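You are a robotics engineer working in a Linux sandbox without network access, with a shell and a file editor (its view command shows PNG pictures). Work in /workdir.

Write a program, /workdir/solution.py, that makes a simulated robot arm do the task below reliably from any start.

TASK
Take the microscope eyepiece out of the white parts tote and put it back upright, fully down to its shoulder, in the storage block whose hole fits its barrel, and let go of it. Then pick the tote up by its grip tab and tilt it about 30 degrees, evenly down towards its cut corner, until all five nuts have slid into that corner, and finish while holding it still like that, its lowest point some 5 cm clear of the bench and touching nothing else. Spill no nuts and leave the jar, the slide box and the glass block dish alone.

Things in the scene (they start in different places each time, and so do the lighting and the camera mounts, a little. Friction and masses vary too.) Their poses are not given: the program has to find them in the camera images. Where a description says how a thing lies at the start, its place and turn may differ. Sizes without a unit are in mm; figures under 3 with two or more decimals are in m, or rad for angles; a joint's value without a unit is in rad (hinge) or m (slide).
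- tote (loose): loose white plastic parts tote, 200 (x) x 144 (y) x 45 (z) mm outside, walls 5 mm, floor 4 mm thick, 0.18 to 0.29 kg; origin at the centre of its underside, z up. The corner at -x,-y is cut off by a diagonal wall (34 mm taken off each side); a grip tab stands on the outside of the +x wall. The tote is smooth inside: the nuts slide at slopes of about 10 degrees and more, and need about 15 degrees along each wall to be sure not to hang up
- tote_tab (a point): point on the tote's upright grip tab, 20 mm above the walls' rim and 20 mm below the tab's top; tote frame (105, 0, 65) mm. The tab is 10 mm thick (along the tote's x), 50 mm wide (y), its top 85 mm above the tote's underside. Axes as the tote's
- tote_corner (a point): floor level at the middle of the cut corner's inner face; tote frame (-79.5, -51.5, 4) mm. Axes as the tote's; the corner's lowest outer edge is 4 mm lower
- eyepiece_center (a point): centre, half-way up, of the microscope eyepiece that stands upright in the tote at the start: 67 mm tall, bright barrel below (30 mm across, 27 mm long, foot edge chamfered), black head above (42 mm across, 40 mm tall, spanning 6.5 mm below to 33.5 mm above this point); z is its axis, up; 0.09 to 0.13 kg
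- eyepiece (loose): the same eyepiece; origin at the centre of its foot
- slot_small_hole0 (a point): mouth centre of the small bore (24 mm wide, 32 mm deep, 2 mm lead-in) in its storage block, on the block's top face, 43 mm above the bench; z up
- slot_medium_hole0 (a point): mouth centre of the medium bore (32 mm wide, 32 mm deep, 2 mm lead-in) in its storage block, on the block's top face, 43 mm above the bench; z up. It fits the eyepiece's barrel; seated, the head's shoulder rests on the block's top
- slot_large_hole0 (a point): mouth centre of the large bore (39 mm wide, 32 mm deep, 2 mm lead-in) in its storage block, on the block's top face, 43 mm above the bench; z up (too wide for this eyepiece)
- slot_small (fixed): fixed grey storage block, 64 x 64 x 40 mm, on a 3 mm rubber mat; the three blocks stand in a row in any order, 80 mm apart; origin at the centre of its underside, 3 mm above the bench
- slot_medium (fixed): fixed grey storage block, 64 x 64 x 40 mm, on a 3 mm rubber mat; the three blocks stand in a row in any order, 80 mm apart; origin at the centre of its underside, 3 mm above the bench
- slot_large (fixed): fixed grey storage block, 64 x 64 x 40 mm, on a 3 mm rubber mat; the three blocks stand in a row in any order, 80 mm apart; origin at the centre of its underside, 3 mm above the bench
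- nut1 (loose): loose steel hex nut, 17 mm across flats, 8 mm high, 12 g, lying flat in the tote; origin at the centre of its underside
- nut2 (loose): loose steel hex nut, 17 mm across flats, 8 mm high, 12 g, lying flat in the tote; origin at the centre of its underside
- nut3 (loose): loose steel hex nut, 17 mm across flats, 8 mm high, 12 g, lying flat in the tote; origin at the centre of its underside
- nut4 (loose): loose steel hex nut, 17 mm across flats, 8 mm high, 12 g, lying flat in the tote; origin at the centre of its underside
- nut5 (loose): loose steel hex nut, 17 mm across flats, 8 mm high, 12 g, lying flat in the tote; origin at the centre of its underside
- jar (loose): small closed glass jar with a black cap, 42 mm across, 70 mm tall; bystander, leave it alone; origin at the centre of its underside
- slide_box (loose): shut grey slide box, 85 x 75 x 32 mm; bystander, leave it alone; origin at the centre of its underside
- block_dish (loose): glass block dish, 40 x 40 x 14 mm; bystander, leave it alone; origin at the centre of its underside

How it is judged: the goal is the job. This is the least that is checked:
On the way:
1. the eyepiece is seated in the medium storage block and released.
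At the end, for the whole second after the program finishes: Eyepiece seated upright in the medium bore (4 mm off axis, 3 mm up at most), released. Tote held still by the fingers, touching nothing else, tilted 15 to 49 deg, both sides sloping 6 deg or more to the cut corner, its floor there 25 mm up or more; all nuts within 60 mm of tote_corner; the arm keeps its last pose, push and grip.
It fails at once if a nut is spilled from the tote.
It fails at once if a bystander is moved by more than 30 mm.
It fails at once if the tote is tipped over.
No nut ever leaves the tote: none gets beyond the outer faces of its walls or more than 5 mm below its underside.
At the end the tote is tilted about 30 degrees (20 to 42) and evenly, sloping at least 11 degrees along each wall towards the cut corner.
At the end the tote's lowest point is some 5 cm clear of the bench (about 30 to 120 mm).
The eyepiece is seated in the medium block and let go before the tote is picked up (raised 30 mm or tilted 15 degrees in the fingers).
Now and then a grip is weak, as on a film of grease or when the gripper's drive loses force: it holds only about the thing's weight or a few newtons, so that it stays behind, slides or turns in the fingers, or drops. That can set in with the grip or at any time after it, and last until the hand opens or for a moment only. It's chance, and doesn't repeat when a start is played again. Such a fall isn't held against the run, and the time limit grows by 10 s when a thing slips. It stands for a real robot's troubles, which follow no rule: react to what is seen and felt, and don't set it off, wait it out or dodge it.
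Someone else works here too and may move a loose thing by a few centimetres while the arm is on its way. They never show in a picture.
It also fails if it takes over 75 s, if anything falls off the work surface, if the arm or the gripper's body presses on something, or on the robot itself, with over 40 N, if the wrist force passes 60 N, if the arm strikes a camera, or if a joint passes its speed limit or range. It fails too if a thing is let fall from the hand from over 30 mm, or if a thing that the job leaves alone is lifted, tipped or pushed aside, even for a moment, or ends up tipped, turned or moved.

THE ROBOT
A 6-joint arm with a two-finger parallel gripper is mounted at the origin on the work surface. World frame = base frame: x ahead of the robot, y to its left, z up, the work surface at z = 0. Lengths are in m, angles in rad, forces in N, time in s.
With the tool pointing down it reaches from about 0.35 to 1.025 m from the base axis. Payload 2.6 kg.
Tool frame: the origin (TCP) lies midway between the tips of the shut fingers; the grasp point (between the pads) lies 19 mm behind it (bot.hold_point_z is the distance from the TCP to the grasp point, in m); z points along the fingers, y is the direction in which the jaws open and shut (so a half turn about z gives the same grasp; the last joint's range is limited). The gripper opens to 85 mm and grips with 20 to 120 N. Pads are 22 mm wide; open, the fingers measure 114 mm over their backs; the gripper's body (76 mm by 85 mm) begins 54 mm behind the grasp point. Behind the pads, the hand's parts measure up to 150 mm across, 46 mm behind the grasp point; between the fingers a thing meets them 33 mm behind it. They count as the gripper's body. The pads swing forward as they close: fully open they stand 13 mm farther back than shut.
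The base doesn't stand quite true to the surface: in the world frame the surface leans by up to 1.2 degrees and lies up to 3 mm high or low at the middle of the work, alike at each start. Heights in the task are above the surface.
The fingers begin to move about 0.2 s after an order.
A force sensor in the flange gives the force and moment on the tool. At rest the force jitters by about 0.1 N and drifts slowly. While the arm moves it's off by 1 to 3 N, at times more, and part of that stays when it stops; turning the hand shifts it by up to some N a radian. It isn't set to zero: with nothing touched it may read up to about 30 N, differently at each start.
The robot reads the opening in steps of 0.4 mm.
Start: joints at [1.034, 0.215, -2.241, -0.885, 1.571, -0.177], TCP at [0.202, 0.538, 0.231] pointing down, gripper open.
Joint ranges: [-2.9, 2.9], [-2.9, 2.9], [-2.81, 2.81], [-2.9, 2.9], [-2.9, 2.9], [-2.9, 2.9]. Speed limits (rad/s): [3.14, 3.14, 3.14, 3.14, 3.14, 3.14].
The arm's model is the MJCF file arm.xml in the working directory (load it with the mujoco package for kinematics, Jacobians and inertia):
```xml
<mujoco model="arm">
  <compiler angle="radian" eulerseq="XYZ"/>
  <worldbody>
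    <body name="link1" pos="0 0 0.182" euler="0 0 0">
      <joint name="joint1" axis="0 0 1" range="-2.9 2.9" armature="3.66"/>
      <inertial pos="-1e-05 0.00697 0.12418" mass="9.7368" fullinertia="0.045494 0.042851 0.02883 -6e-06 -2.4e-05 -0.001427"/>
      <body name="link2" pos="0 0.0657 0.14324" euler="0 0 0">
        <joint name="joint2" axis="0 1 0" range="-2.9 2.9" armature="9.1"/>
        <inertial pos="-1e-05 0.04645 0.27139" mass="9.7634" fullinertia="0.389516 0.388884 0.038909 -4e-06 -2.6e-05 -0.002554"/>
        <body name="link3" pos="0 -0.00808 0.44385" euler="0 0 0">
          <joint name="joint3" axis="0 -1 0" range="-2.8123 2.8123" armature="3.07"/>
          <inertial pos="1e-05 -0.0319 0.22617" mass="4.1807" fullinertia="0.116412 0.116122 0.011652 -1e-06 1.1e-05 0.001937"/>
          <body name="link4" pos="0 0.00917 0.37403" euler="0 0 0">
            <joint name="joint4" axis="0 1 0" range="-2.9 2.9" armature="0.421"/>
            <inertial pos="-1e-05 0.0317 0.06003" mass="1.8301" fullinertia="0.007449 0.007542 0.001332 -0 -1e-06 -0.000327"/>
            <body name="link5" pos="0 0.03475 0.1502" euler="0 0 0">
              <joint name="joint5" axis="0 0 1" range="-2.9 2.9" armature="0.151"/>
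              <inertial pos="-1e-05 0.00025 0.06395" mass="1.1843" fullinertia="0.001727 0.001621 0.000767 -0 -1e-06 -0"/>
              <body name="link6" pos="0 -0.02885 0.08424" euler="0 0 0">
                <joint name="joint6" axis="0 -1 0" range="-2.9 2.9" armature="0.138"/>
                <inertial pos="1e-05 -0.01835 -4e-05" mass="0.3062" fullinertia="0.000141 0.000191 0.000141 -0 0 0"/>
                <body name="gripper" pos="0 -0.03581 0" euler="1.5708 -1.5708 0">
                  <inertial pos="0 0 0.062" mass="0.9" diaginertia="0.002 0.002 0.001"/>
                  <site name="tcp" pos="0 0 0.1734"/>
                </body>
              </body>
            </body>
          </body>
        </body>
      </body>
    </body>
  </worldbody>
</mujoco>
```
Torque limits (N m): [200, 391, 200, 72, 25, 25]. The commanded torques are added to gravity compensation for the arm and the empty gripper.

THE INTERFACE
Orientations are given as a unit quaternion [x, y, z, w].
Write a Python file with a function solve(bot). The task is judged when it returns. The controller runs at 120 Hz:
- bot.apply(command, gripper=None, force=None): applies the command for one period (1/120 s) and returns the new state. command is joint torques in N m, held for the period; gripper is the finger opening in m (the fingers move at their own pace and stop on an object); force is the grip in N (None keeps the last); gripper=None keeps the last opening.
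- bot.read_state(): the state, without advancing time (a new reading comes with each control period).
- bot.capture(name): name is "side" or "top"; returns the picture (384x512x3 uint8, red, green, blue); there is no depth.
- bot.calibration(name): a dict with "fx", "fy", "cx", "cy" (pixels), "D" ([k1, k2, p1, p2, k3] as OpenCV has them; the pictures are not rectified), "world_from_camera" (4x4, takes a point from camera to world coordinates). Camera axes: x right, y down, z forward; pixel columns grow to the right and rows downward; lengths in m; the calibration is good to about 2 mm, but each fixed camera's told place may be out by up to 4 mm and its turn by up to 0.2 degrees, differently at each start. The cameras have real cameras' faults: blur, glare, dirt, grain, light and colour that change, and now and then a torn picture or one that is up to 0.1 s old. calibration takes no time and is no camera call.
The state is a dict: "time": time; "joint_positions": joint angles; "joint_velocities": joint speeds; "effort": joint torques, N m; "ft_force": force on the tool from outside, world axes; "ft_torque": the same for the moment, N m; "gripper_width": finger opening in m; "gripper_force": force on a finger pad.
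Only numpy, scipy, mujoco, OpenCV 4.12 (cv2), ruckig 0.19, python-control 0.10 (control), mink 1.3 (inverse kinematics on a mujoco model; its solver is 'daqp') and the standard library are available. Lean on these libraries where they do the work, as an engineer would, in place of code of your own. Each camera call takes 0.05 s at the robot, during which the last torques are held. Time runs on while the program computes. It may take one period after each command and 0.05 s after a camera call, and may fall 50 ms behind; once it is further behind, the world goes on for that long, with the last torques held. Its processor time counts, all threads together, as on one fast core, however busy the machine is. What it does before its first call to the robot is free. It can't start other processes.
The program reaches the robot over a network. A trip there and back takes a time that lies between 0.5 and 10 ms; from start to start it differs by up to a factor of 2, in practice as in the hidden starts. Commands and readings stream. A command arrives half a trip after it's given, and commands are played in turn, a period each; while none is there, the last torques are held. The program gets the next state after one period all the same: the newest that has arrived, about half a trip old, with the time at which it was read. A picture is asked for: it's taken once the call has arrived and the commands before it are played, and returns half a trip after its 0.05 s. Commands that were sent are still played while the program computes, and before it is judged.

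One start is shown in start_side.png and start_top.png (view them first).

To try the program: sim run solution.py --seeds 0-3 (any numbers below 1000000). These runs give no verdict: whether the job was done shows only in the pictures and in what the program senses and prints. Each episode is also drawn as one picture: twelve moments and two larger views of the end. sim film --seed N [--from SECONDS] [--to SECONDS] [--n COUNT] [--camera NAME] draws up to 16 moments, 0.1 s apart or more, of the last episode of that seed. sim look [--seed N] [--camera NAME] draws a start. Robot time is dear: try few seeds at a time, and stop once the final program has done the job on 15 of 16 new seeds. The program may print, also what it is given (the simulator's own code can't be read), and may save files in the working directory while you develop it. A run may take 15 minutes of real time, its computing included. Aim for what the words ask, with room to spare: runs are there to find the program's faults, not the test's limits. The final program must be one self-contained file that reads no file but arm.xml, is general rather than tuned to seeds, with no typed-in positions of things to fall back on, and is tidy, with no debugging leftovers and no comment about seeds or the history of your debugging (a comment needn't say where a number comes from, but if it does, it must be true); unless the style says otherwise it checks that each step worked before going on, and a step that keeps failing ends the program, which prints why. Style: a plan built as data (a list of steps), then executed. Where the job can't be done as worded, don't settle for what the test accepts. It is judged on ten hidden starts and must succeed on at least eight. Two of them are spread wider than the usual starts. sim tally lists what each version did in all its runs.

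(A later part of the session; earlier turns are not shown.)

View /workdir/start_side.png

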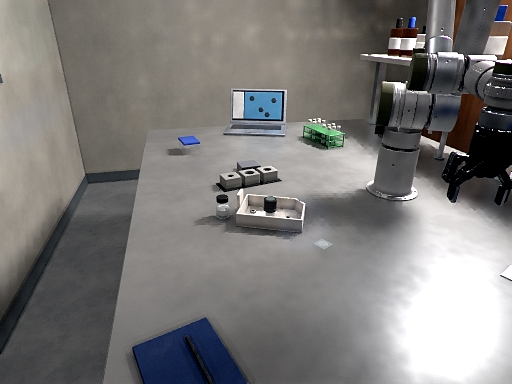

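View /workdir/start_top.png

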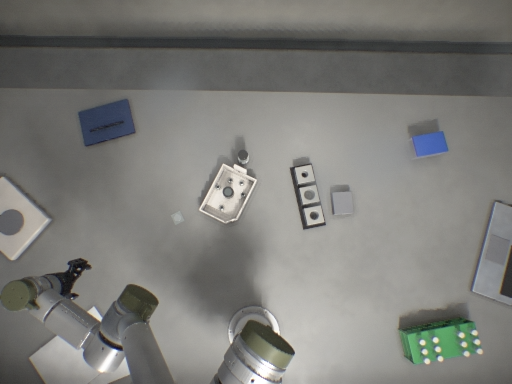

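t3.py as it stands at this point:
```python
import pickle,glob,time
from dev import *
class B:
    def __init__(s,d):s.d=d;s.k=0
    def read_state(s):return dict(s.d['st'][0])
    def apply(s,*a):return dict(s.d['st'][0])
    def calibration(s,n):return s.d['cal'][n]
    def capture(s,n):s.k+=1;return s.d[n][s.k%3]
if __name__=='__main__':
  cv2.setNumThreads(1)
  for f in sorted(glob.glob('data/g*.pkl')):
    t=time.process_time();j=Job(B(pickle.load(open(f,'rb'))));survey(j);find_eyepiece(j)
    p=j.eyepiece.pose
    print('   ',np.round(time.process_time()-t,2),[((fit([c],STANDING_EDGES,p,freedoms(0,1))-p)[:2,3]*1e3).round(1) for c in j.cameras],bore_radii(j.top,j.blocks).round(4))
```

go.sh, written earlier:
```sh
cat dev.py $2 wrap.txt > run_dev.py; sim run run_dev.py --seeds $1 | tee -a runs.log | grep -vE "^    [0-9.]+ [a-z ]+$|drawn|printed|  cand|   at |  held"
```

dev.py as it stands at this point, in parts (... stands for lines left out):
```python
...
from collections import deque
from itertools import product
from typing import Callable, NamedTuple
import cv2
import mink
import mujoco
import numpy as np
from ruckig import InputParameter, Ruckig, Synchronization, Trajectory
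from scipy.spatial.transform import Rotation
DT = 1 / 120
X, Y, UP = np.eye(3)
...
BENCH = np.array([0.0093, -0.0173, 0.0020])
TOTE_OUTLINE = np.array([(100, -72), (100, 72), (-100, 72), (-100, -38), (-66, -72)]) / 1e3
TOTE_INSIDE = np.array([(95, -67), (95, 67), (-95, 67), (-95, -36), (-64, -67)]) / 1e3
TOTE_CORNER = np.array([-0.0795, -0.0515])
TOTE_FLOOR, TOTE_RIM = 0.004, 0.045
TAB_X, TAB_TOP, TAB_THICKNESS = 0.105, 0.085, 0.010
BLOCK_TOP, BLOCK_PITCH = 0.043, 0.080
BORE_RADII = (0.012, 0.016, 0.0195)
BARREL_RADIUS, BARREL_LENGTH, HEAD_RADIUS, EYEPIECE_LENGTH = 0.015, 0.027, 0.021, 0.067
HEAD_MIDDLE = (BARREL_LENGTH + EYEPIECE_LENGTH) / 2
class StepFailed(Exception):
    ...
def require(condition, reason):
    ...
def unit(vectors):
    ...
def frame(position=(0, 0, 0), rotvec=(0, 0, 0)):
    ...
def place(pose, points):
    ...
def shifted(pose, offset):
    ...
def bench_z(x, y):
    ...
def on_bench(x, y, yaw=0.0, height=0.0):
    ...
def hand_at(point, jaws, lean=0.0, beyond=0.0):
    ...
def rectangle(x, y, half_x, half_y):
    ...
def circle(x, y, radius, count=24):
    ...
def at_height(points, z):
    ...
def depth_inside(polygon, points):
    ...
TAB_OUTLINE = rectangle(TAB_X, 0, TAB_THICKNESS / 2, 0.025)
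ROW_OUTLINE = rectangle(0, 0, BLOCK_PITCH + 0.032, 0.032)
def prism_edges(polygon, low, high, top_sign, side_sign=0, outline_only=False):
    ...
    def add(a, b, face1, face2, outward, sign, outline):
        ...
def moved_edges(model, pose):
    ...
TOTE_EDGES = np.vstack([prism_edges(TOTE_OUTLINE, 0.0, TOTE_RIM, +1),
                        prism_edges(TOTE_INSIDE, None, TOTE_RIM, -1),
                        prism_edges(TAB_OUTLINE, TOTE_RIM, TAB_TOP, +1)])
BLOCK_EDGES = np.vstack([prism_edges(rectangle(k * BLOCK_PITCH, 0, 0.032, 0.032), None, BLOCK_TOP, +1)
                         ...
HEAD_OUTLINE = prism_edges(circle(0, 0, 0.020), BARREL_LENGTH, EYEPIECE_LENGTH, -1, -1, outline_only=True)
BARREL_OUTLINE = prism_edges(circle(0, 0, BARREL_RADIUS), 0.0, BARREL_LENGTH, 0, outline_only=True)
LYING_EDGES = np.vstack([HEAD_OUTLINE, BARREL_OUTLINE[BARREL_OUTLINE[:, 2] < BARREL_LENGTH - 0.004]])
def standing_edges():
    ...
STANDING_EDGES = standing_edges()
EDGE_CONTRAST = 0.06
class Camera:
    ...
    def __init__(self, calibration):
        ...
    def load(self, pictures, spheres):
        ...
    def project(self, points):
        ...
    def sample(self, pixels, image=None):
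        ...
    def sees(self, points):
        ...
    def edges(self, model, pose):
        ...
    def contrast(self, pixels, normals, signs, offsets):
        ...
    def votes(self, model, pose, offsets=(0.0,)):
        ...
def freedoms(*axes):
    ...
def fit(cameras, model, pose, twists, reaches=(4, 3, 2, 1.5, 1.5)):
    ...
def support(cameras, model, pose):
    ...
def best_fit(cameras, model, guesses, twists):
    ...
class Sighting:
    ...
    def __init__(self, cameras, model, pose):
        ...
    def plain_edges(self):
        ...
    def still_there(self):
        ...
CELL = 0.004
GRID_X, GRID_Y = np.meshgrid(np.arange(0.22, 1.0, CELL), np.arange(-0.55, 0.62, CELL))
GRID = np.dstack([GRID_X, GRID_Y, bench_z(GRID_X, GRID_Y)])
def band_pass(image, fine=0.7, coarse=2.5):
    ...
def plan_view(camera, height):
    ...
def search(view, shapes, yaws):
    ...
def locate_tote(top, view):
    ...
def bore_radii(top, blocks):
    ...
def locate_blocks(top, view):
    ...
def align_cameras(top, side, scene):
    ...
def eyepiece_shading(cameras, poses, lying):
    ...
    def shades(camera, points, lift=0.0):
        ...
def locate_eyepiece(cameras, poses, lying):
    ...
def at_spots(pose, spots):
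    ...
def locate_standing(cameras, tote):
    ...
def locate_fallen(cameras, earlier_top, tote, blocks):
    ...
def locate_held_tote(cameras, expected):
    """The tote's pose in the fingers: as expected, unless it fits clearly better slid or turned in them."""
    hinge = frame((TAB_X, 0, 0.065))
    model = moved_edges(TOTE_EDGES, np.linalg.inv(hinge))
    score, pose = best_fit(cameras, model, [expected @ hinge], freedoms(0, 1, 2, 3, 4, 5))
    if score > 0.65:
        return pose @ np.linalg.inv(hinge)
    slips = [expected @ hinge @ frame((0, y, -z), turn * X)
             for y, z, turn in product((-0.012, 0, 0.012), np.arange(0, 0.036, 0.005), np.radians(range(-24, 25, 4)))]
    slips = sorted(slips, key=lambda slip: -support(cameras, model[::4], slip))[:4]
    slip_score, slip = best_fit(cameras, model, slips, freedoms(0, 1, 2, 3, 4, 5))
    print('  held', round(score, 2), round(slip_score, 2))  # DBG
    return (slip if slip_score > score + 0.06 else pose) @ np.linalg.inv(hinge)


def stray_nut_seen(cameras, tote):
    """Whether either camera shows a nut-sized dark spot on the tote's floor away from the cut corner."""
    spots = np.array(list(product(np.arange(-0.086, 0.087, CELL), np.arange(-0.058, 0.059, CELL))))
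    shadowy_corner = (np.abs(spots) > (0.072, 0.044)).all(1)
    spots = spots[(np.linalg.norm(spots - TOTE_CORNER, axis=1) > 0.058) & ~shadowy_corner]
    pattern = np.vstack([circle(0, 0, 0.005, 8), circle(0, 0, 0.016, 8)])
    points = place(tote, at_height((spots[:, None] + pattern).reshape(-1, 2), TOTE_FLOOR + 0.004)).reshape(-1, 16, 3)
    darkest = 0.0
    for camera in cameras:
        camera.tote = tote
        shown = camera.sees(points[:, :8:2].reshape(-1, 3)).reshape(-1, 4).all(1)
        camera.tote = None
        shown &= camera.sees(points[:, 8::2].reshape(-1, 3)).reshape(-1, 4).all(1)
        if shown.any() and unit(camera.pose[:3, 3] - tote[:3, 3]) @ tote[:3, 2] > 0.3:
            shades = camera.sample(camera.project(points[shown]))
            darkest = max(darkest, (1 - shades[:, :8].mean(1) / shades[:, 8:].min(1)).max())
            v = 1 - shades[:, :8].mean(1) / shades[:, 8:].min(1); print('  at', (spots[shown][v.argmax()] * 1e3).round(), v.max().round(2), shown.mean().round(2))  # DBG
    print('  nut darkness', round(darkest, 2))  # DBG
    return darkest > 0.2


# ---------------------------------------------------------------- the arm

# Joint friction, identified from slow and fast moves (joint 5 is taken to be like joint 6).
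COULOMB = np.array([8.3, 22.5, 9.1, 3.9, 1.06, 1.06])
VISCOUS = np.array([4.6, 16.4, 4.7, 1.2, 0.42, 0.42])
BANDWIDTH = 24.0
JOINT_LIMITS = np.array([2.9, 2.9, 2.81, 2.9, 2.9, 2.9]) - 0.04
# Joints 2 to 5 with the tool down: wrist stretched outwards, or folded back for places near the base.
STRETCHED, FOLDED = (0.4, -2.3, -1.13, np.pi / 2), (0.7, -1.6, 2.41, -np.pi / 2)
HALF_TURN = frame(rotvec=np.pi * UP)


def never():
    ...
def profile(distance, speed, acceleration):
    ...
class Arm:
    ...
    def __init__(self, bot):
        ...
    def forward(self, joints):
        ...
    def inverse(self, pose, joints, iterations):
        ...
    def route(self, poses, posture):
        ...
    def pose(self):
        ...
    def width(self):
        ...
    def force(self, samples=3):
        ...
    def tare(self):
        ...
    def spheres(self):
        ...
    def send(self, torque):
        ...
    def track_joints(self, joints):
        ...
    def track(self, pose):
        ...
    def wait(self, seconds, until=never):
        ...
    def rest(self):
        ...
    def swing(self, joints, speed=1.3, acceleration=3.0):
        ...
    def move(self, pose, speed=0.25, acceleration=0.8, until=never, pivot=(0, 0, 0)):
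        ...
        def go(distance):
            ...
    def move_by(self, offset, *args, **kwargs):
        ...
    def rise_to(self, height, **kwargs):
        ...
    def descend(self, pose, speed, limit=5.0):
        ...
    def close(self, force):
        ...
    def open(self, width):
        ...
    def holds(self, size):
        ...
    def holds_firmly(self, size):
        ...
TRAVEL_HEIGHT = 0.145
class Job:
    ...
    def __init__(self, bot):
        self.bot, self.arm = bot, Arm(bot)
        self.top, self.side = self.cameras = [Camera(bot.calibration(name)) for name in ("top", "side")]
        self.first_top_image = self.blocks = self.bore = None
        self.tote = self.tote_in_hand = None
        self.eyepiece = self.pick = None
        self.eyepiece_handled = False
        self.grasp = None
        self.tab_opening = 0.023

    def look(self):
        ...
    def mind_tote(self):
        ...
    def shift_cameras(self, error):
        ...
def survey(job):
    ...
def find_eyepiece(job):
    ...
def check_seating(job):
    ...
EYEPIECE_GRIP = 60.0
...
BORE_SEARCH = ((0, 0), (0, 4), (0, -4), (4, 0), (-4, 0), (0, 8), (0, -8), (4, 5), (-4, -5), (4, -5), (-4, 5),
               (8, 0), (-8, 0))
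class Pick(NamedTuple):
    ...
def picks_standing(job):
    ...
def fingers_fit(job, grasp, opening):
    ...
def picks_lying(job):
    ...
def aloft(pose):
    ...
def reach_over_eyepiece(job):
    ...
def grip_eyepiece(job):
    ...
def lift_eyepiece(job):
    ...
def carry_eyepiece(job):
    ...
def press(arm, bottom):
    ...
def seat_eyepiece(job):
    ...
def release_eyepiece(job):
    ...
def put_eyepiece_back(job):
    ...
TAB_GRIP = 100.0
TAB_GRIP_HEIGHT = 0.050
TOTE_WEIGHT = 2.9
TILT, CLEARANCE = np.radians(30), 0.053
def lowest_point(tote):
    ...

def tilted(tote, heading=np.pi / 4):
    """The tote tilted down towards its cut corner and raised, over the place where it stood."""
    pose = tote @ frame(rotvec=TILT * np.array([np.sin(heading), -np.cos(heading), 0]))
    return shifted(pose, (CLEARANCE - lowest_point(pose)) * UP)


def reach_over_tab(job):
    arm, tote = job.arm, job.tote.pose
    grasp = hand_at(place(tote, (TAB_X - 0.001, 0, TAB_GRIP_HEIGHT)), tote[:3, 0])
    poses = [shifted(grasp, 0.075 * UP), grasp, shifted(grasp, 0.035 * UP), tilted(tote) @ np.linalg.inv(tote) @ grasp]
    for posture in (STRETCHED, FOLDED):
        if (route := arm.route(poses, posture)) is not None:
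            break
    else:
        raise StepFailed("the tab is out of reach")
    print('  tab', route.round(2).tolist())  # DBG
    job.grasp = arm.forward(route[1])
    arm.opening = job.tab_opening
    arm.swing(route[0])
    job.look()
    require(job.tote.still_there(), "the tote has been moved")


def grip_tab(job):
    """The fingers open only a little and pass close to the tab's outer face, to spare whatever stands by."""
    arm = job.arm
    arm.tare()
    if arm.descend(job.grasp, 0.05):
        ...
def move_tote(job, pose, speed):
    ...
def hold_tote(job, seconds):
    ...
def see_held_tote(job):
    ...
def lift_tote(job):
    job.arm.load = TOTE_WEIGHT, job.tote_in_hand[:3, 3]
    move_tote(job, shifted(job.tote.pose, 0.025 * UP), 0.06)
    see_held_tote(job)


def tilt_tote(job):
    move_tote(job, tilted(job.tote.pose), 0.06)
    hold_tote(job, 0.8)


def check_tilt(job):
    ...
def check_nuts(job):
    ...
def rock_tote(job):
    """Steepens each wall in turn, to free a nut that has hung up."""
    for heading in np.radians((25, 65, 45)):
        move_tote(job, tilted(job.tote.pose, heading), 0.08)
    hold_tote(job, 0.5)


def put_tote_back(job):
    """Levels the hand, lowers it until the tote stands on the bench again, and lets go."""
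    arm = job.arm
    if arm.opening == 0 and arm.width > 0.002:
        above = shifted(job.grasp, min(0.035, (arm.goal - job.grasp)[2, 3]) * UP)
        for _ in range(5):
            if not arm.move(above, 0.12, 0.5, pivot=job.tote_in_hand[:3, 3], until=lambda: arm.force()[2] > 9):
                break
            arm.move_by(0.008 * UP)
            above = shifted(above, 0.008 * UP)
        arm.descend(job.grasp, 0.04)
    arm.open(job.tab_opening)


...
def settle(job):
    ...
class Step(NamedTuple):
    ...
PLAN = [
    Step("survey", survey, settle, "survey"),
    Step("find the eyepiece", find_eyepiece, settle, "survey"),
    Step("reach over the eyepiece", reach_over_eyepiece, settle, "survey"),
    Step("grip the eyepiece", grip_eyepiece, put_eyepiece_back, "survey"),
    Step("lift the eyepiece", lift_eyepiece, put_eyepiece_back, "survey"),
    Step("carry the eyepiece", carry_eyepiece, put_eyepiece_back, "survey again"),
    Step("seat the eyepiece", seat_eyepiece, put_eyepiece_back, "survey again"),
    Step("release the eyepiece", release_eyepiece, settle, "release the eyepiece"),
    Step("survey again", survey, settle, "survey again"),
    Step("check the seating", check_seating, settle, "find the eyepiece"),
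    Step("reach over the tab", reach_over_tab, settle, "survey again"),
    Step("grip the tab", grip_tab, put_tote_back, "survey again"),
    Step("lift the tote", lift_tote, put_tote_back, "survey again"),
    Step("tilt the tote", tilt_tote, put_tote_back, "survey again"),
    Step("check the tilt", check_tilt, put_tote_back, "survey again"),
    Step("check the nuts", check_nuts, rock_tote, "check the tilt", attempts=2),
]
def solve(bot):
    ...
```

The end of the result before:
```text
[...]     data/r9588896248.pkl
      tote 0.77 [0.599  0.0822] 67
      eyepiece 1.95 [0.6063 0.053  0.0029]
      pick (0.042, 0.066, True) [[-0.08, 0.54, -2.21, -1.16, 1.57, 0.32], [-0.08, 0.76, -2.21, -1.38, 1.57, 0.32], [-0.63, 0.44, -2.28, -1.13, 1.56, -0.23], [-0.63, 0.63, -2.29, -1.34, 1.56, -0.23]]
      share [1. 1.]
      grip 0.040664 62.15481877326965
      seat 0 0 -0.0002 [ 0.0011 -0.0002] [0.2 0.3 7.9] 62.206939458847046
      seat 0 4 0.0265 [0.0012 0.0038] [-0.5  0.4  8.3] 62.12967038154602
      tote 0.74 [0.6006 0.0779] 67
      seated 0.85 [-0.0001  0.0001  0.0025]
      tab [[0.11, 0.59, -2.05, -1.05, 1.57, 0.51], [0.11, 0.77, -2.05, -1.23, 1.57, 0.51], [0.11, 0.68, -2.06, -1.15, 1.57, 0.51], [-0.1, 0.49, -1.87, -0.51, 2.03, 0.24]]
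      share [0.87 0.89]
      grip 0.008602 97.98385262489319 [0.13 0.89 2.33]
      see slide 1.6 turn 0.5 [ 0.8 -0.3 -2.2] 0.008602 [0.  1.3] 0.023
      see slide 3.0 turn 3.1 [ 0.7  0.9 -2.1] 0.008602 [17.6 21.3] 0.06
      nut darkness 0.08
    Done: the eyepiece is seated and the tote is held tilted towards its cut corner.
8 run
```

```bash
cd /workdir; grep -A45 "seed 11" runs.log | grep " at " | tail -4; cat > fin.py <<'E'
import sys,pickle,cv2,numpy as np
o=[]
for f in sys.argv[1:]:
    I=pickle.load(open(f'data/{f}.pkl','rb'))['ims'][-6:]
    o.append(np.hstack([cv2.resize(np.uint8(np.median([i[2] for i in I if i[0]==n],0))[b[1]:b[3],b[0]:b[2],::-1],None,fx=4,fy=4,interpolation=cv2.INTER_CUBIC) for n,b in(('top',(160,120,330,240)),('side',(210,125,380,245)))]))
cv2.imwrite('/tmp/c.png',np.vstack(o))
E
python fin.py r9497607988 r9588896248 r9561641394
cat > t9.py <<'E'
from t3 import *
d=pickle.load(open(sorted(glob.glob('data/g*.pkl'))[0],'rb'));arm=Arm(B(d));t=time.process_time();n=0
for x,y in ((.40,.05),(.43,.0),(.46,.05),(.46,.2),(.5,.05),(.55,.1),(.7,.3),(.42,.36)):
    r=''
    for yaw in range(0,360,15):
        tote=on_bench(x,y,np.radians(yaw));grasp = hand_at(place(tote, (TAB_X - 0.001, 0, TAB_GRIP_HEIGHT)), tote[:3, 0])
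        poses = [shifted(grasp, 0.075 * UP), grasp, shifted(grasp, 0.035 * UP), tilted(tote) @ np.linalg.inv(tote) @ grasp]
        a=arm.route(poses,STRETCHED);b=arm.route(poses,FOLDED) if a is None else None;n+=1
        r+='S' if a is not None else 'F' if b is not None else '.'
        if b is not None and x==.46 and y==.05:print(yaw,b[[0,1,3]].round(2).tolist())
    print(x,y,r)
print((time.process_time()-t)/n)
E
python t9.py
```

View /tmp/c.png

```text
      at [70. 50.] 0.08 0.32
      at [86. 22.] 0.22 0.6
      at [70. 50.] 0.07 0.32
      at [86. 22.] 0.21 0.61
0.4 0.05 FSSSSSS.....FFFFFFFFFFFF
0.43 0.0 SSSSSSSS....FFFFFFFFFFFS
195 [[-0.22, 0.82, -1.55, 2.36, -1.57, 1.09], [-0.22, 0.94, -1.55, 2.24, -1.57, 1.09], [0.12, 1.05, -1.19, 2.81, -1.16, 1.5]]
210 [[-0.28, 0.83, -1.51, 2.38, -1.57, 0.77], [-0.28, 0.96, -1.51, 2.26, -1.57, 0.77], [0.11, 0.97, -1.28, 2.68, -1.09, 1.2]]
225 [[-0.32, 0.86, -1.45, 2.42, -1.57, 0.46], [-0.32, 0.99, -1.45, 2.3, -1.57, 0.46], [0.07, 0.88, -1.37, 2.53, -1.05, 0.87]]
240 [[-0.35, 0.9, -1.36, 2.47, -1.57, 0.18], [-0.35, 1.02, -1.36, 2.35, -1.57, 0.18], [0.02, 0.77, -1.45, 2.38, -1.07, 0.51]]
255 [[-0.35, 0.95, -1.25, 2.53, -1.57, -0.09], [-0.35, 1.07, -1.25, 2.41, -1.57, -0.09], [-0.05, 0.67, -1.52, 2.24, -1.14, 0.14]]
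270 [[-0.34, 1.01, -1.13, 2.59, -1.57, -0.34], [-0.34, 1.12, -1.13, 2.48, -1.57, -0.34], [-0.13, 0.6, -1.56, 2.14, -1.26, -0.2]]
285 [[-0.31, 1.07, -1.0, 2.66, -1.57, -0.57], [-0.31, 1.18, -0.99, 2.56, -1.57, -0.57], [-0.21, 0.56, -1.57, 2.09, -1.42, -0.52]]
300 [[-0.28, 1.13, -0.86, 2.73, -1.57, -0.8], [-0.28, 1.24, -0.86, 2.63, -1.57, -0.8], [-0.28, 0.57, -1.55, 2.09, -1.58, -0.8]]
0.46 0.05 SSSSSSSSS....FFFFFFFFSSS
0.46 0.2 SSSSSSSSSSSS...FSSSSSSSS
0.5 0.05 SSSSSSSSSSS...SSSSSSSSSS
0.55 0.1 SSSSSSSSSSSSSSSSSSSSSSSS
0.7 0.3 SSSSSSSSSSSSSSSSSSSSSSSS
0.42 0.36 SSSSSSSSSSSSSSSSSSSSSSSS
0.005762503614583334
```

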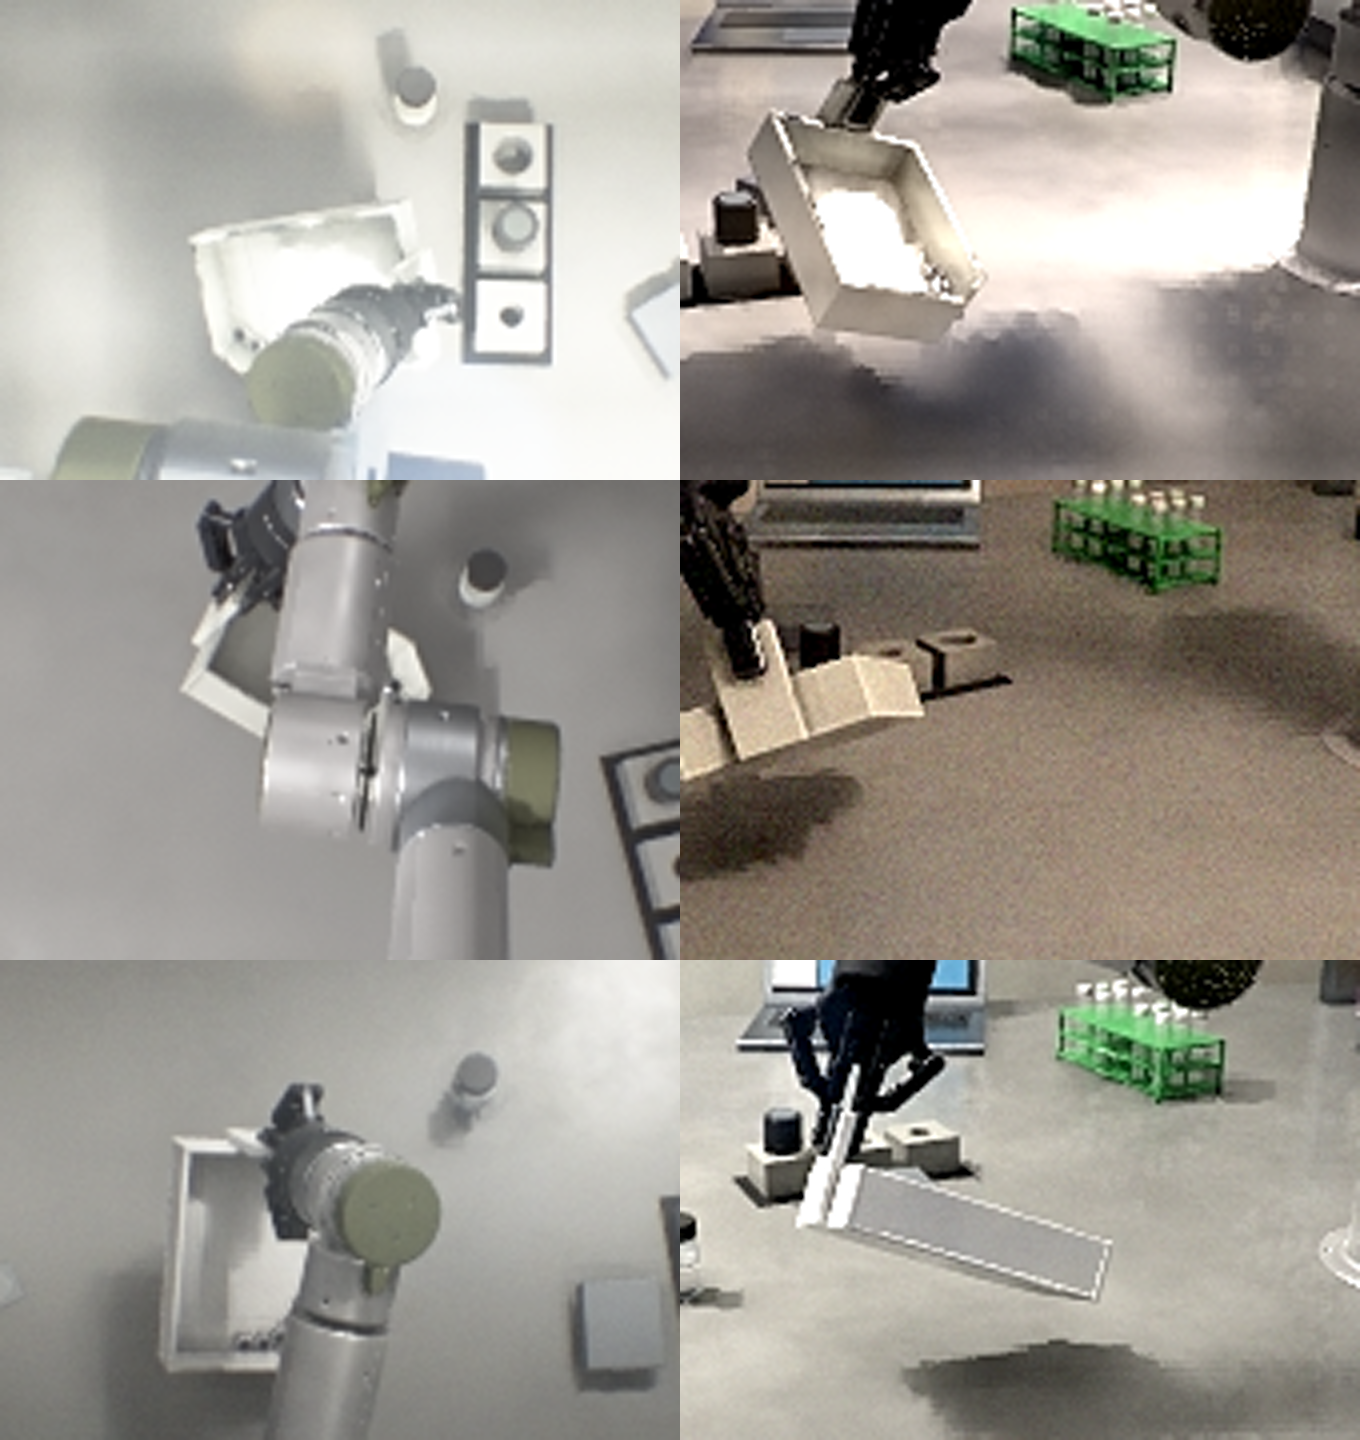

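```bash
cd /workdir; python - <<'E'
s=open('dev.py').read()
s=s.replace('''    """Whether either camera shows a nut-sized dark spot on the tote's floor away from the cut corner."""
    spots = np.array(list(product(np.arange(-0.086, 0.087, CELL), np.arange(-0.058, 0.059, CELL))))
    shadowy_corner = (np.abs(spots) > (0.072, 0.044)).all(1)
    spots = spots[(np.linalg.norm(spots - TOTE_CORNER, axis=1) > 0.058) & ~shadowy_corner]
''','''    """Whether either camera shows a nut-sized dark spot on the tilted tote's floor away from the cut
    corner. The feet of the two uphill walls, which gather shadows and not nuts, are left out."""
    spots = np.array(list(product(np.arange(-0.086, 0.075, CELL), np.arange(-0.058, 0.047, CELL))))
    spots = spots[np.linalg.norm(spots - TOTE_CORNER, axis=1) > 0.058]
''')
s=s.replace("freedoms(0, 1, 2, 3, 4, 5)","freedoms(0, 1, 2, 3)")
a=s.index('def reach_over_tab');b=s.index("    arm.opening = job.tab_opening")
s=s[:a]+'''def reach_over_tab(job):
    """The tote is tilted over the place where it stands. Near the base that may take the folded wrist,
    and then the tote may have to be drawn in, clear above the blocks, for the wrist's range to suffice."""
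    arm, tote = job.arm, job.tote.pose
    grasp = hand_at(place(tote, (TAB_X - 0.001, 0, TAB_GRIP_HEIGHT)), tote[:3, 0])
    inwards = unit((0.5 * unit((tote - job.blocks)[:3, 3]) - unit(tote[:3, 3])) * (1, 1, 0))
    for posture, drawn in ((STRETCHED, 0), (FOLDED, 0), (FOLDED, 0.06), (FOLDED, 0.12), (FOLDED, 0.18)):
        job.lift, job.tilt_place = 0.06 if drawn else 0.025, shifted(tote, drawn * inwards)
        poses = [shifted(grasp, 0.075 * UP), grasp, shifted(grasp, job.lift * UP),
                 tilted(job.tilt_place) @ np.linalg.inv(tote) @ grasp]
        if (route := arm.route(poses, posture)) is not None:
            break
    else:
        raise StepFailed("the tab is out of reach")
    print('  tab', drawn, route.round(2).tolist())  # DBG
    job.grasp = arm.forward(route[1])
'''+s[b:]
s=s.replace("shifted(job.tote.pose, 0.025 * UP), 0.06)","shifted(job.tote.pose, job.lift * UP), 0.06)").replace("move_tote(job, tilted(job.tote.pose","move_tote(job, tilted(job.tilt_place").replace("min(0.035, (arm.goal - job.grasp)","min(job.lift + 0.01, (arm.goal - job.grasp)")
s=s.replace('''        self.tote = self.tote_in_hand = None
        self.eyepiece = self.pick = None
        self.eyepiece_handled = False
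        self.grasp = None
''','''        self.eyepiece = self.pick = self.pick_joints = self.carry_joints = None
        self.eyepiece_handled = False
        self.tote = self.grasp = self.tote_in_hand = self.lift = self.tilt_place = self.tilted_tote = None
''')
s=s.replace("its cut corner and raised, over the place where it stood.","its cut corner and raised, about its own centre.")
s=s.replace("JOINT_LIMITS = np.array([2.9, 2.9, 2.81, 2.9, 2.9, 2.9]) - 0.04","JOINT_LIMITS = np.array([2.9, 2.9, 2.81, 2.9, 2.9, 2.9]) - 0.04")
open('dev.py','w').write(s)
t=open('t9.py').read()
a=t.index("        poses =");b=t.index("    print(x,y,r)")
t=t[:a]+'''        inw=unit((0.5*unit(tote[:3,3]-(.5,-.2,0))-unit(tote[:3,3]))*(1,1,0));n+=1
        for c,(po,dr) in zip('SF123',((STRETCHED, 0), (FOLDED, 0), (FOLDED, 0.06), (FOLDED, 0.12), (FOLDED, 0.18))):
            R=arm.route([shifted(grasp, 0.075 * UP), grasp,tilted(shifted(tote,dr*inw))@np.linalg.inv(tote)@grasp],po)
            if R is not None:break
        else:c='.'
        r+=c
'''+t[b:]
open('t9.py','w').write(t)
E
python t9.py
cat > fold.txt <<'E'

_route=Arm.route
def _r(self,poses,posture):
    if posture is STRETCHED and self.opening==2*HEAD_RADIUS+0.012: return None
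    return _route(self,poses,posture)
Arm.route=_r
_ps=picks_standing
picks_standing=lambda job:list(_ps(job))[2:]
E
bash go.sh 2 fold.txt;  bash go.sh 5 fold.txt
```

```text
0.4 0.05 FSSSSSS22111FFFFFFFFFFFF
0.43 0.0 SSSSSSSS2211FFFFFFFFFFFS
0.46 0.05 SSSSSSSSSS221FFFFFFFFSSS
0.46 0.2 SSSSSSSSSSSSS21SSSSSSSSS
0.5 0.05 SSSSSSSSSSSS21SSSSSSSSSS
0.55 0.1 SSSSSSSSSSSSSSSSSSSSSSSS
0.7 0.3 SSSSSSSSSSSSSSSSSSSSSSSS
0.42 0.36 SSSSSSSSSSSSSSSSSSSSSSSS
0.007760652244791667
seed 2: ran (29.28 s, 2.91 s of it while the program computed)
  peaks (forces smoothed over 0.04 s; joint_speed as a share of its limit): {'wrist_N': 9.62, 'joint_speed': 0.42}
    data/r9730200475.pkl
      tote 0.85 [0.5518 0.0208] 158
      eyepiece 1.98 [0.567  0.0097 0.0035]
      pick (0.042, 0.066, True) [[-0.21, 0.46, -2.02, -0.5, 1.68, 0.26], [-0.21, 0.63, -2.05, -0.71, 1.68, 0.26], [-0.64, 0.38, -2.03, -0.44, 1.5, -0.14], [-0.64, 0.52, -2.08, -0.62, 1.5, -0.14]]
      share [1. 1.]
      grip 0.040273 61.30476951599121
    6.0 s, 'lift the eyepiece' failed: the grip on the eyepiece gave way.
      tote 0.85 [0.5523 0.0207] 158
      eyepiece 1.97 [0.5698 0.0113 0.0035]
      pick (0.042, 0.066, True) [[-0.2, 0.46, -2.01, -0.5, 1.68, 0.26], [-0.2, 0.63, -2.04, -0.7, 1.68, 0.26], [-0.64, 0.38, -2.03, -0.44, 1.5, -0.14], [-0.64, 0.52, -2.08, -0.62, 1.5, -0.14]]
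      share [1. 1.]
      grip 0.040273 61.268309354782104
      seat 0 0 0.0025 [0.0016 0.0005] [-1.3 -1.9  7.8] 60.77961802482605
      seat 0 4 0.0276 [0.0115 0.0039] [-1.3  1.2  8. ] 61.31208300590515
      tote 0.83 [0.5504 0.0172] 158
      seated 0.86 [-0.0018 -0.0003  0.0004]
    24.6 s, 'reach over the tab' failed: the tab is out of reach.
      tote 0.83 [0.5504 0.0172] 158
      seated 0.86 [-0.0017 -0.0003  0.0003]
    25.4 s, 'reach over the tab' failed: the tab is out of reach.
      tote 0.83 [0.5504 0.0172] 158
      seated 0.86 [-0.0018 -0.0003  0.0004]
    26.3 s, 'reach over the tab' failed: the tab is out of reach.
      tote 0.83 [0.5504 0.0172] 158
      seated 0.87 [-0.0018 -0.0005  0.0003]
    27.2 s, 'reach over the tab' failed: the tab is out of reach.
    Giving up: 'reach over the tab' has failed 4 times.
1 run
seed 5: ran (38.18 s, 2.62 s of it while the program computed)
  peaks (forces smoothed over 0.04 s; joint_speed as a share of its limit): {'wrist_N': 9.43, 'joint_speed': 0.42}
    data/r9828258057.pkl
      tote 0.76 [0.493  0.2051] -148
      eyepiece 1.76 [0.5008 0.2216 0.0051]
      pick (0.042, 0.066, True) [[0.16, 0.42, -2.1, -0.56, 1.73, 0.37], [0.16, 0.6, -2.13, -0.78, 1.73, 0.37], [-0.38, 0.49, -1.85, -0.36, 1.51, -0.13], [-0.38, 0.61, -1.89, -0.52, 1.51, -0.13]]
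      share [1. 1.]
      grip 0.040664 61.19739532470703
      seat 0 0 0.0263 [0.0116 0.0002] [-0.9  0.3  7.8] 61.232686042785645
      tote 0.76 [0.494  0.2045] -148
      seated 0.71 [-0.0002 -0.0005  0.0006]
      tab 0.12 [[0.11, 0.95, -1.27, 2.52, -1.57, 1.12], [0.11, 1.06, -1.27, 2.4, -1.57, 1.12], [0.11, 0.97, -1.27, 2.49, -1.57, 1.12], [0.53, 1.02, -1.29, 2.79, -1.21, 1.61]]
      share [0.93 0.92]
      grip 0.008602 97.86436200141907 [0.51 0.05 3.58]
    20.7 s, 'lift the tote' failed: the grip on the tab gave way.
      tote 0.76 [0.4945 0.204 ] -148
      seated 0.71 [-0.0003 -0.0004  0.0007]
      tab 0 [[0.11, 0.35, -2.69, -1.45, 1.57, 1.12], [0.11, 0.74, -2.7, -1.85, 1.57, 1.12], [0.11, 0.61, -2.7, -1.73, 1.57, 1.12], [0.4, 0.17, -2.31, -0.57, 1.16, 1.48]]
      share [0.95 0.95]
      grip 0.008602 97.52310633659363 [0.07 0.19 2.89]
      see slide 0.2 turn 0.2 [-0.5 -0.8 -2.8] 0.008602 [ 0.8 -0.4] 0.024
      see slide 1.2 turn 0.2 [ 0.4  2.2 -3.4] 0.008602 [21.5 19.8] 0.052
      nut darkness 0.01
    Done: the eyepiece is seated and the tote is held tilted towards its cut corner.
1 run
```

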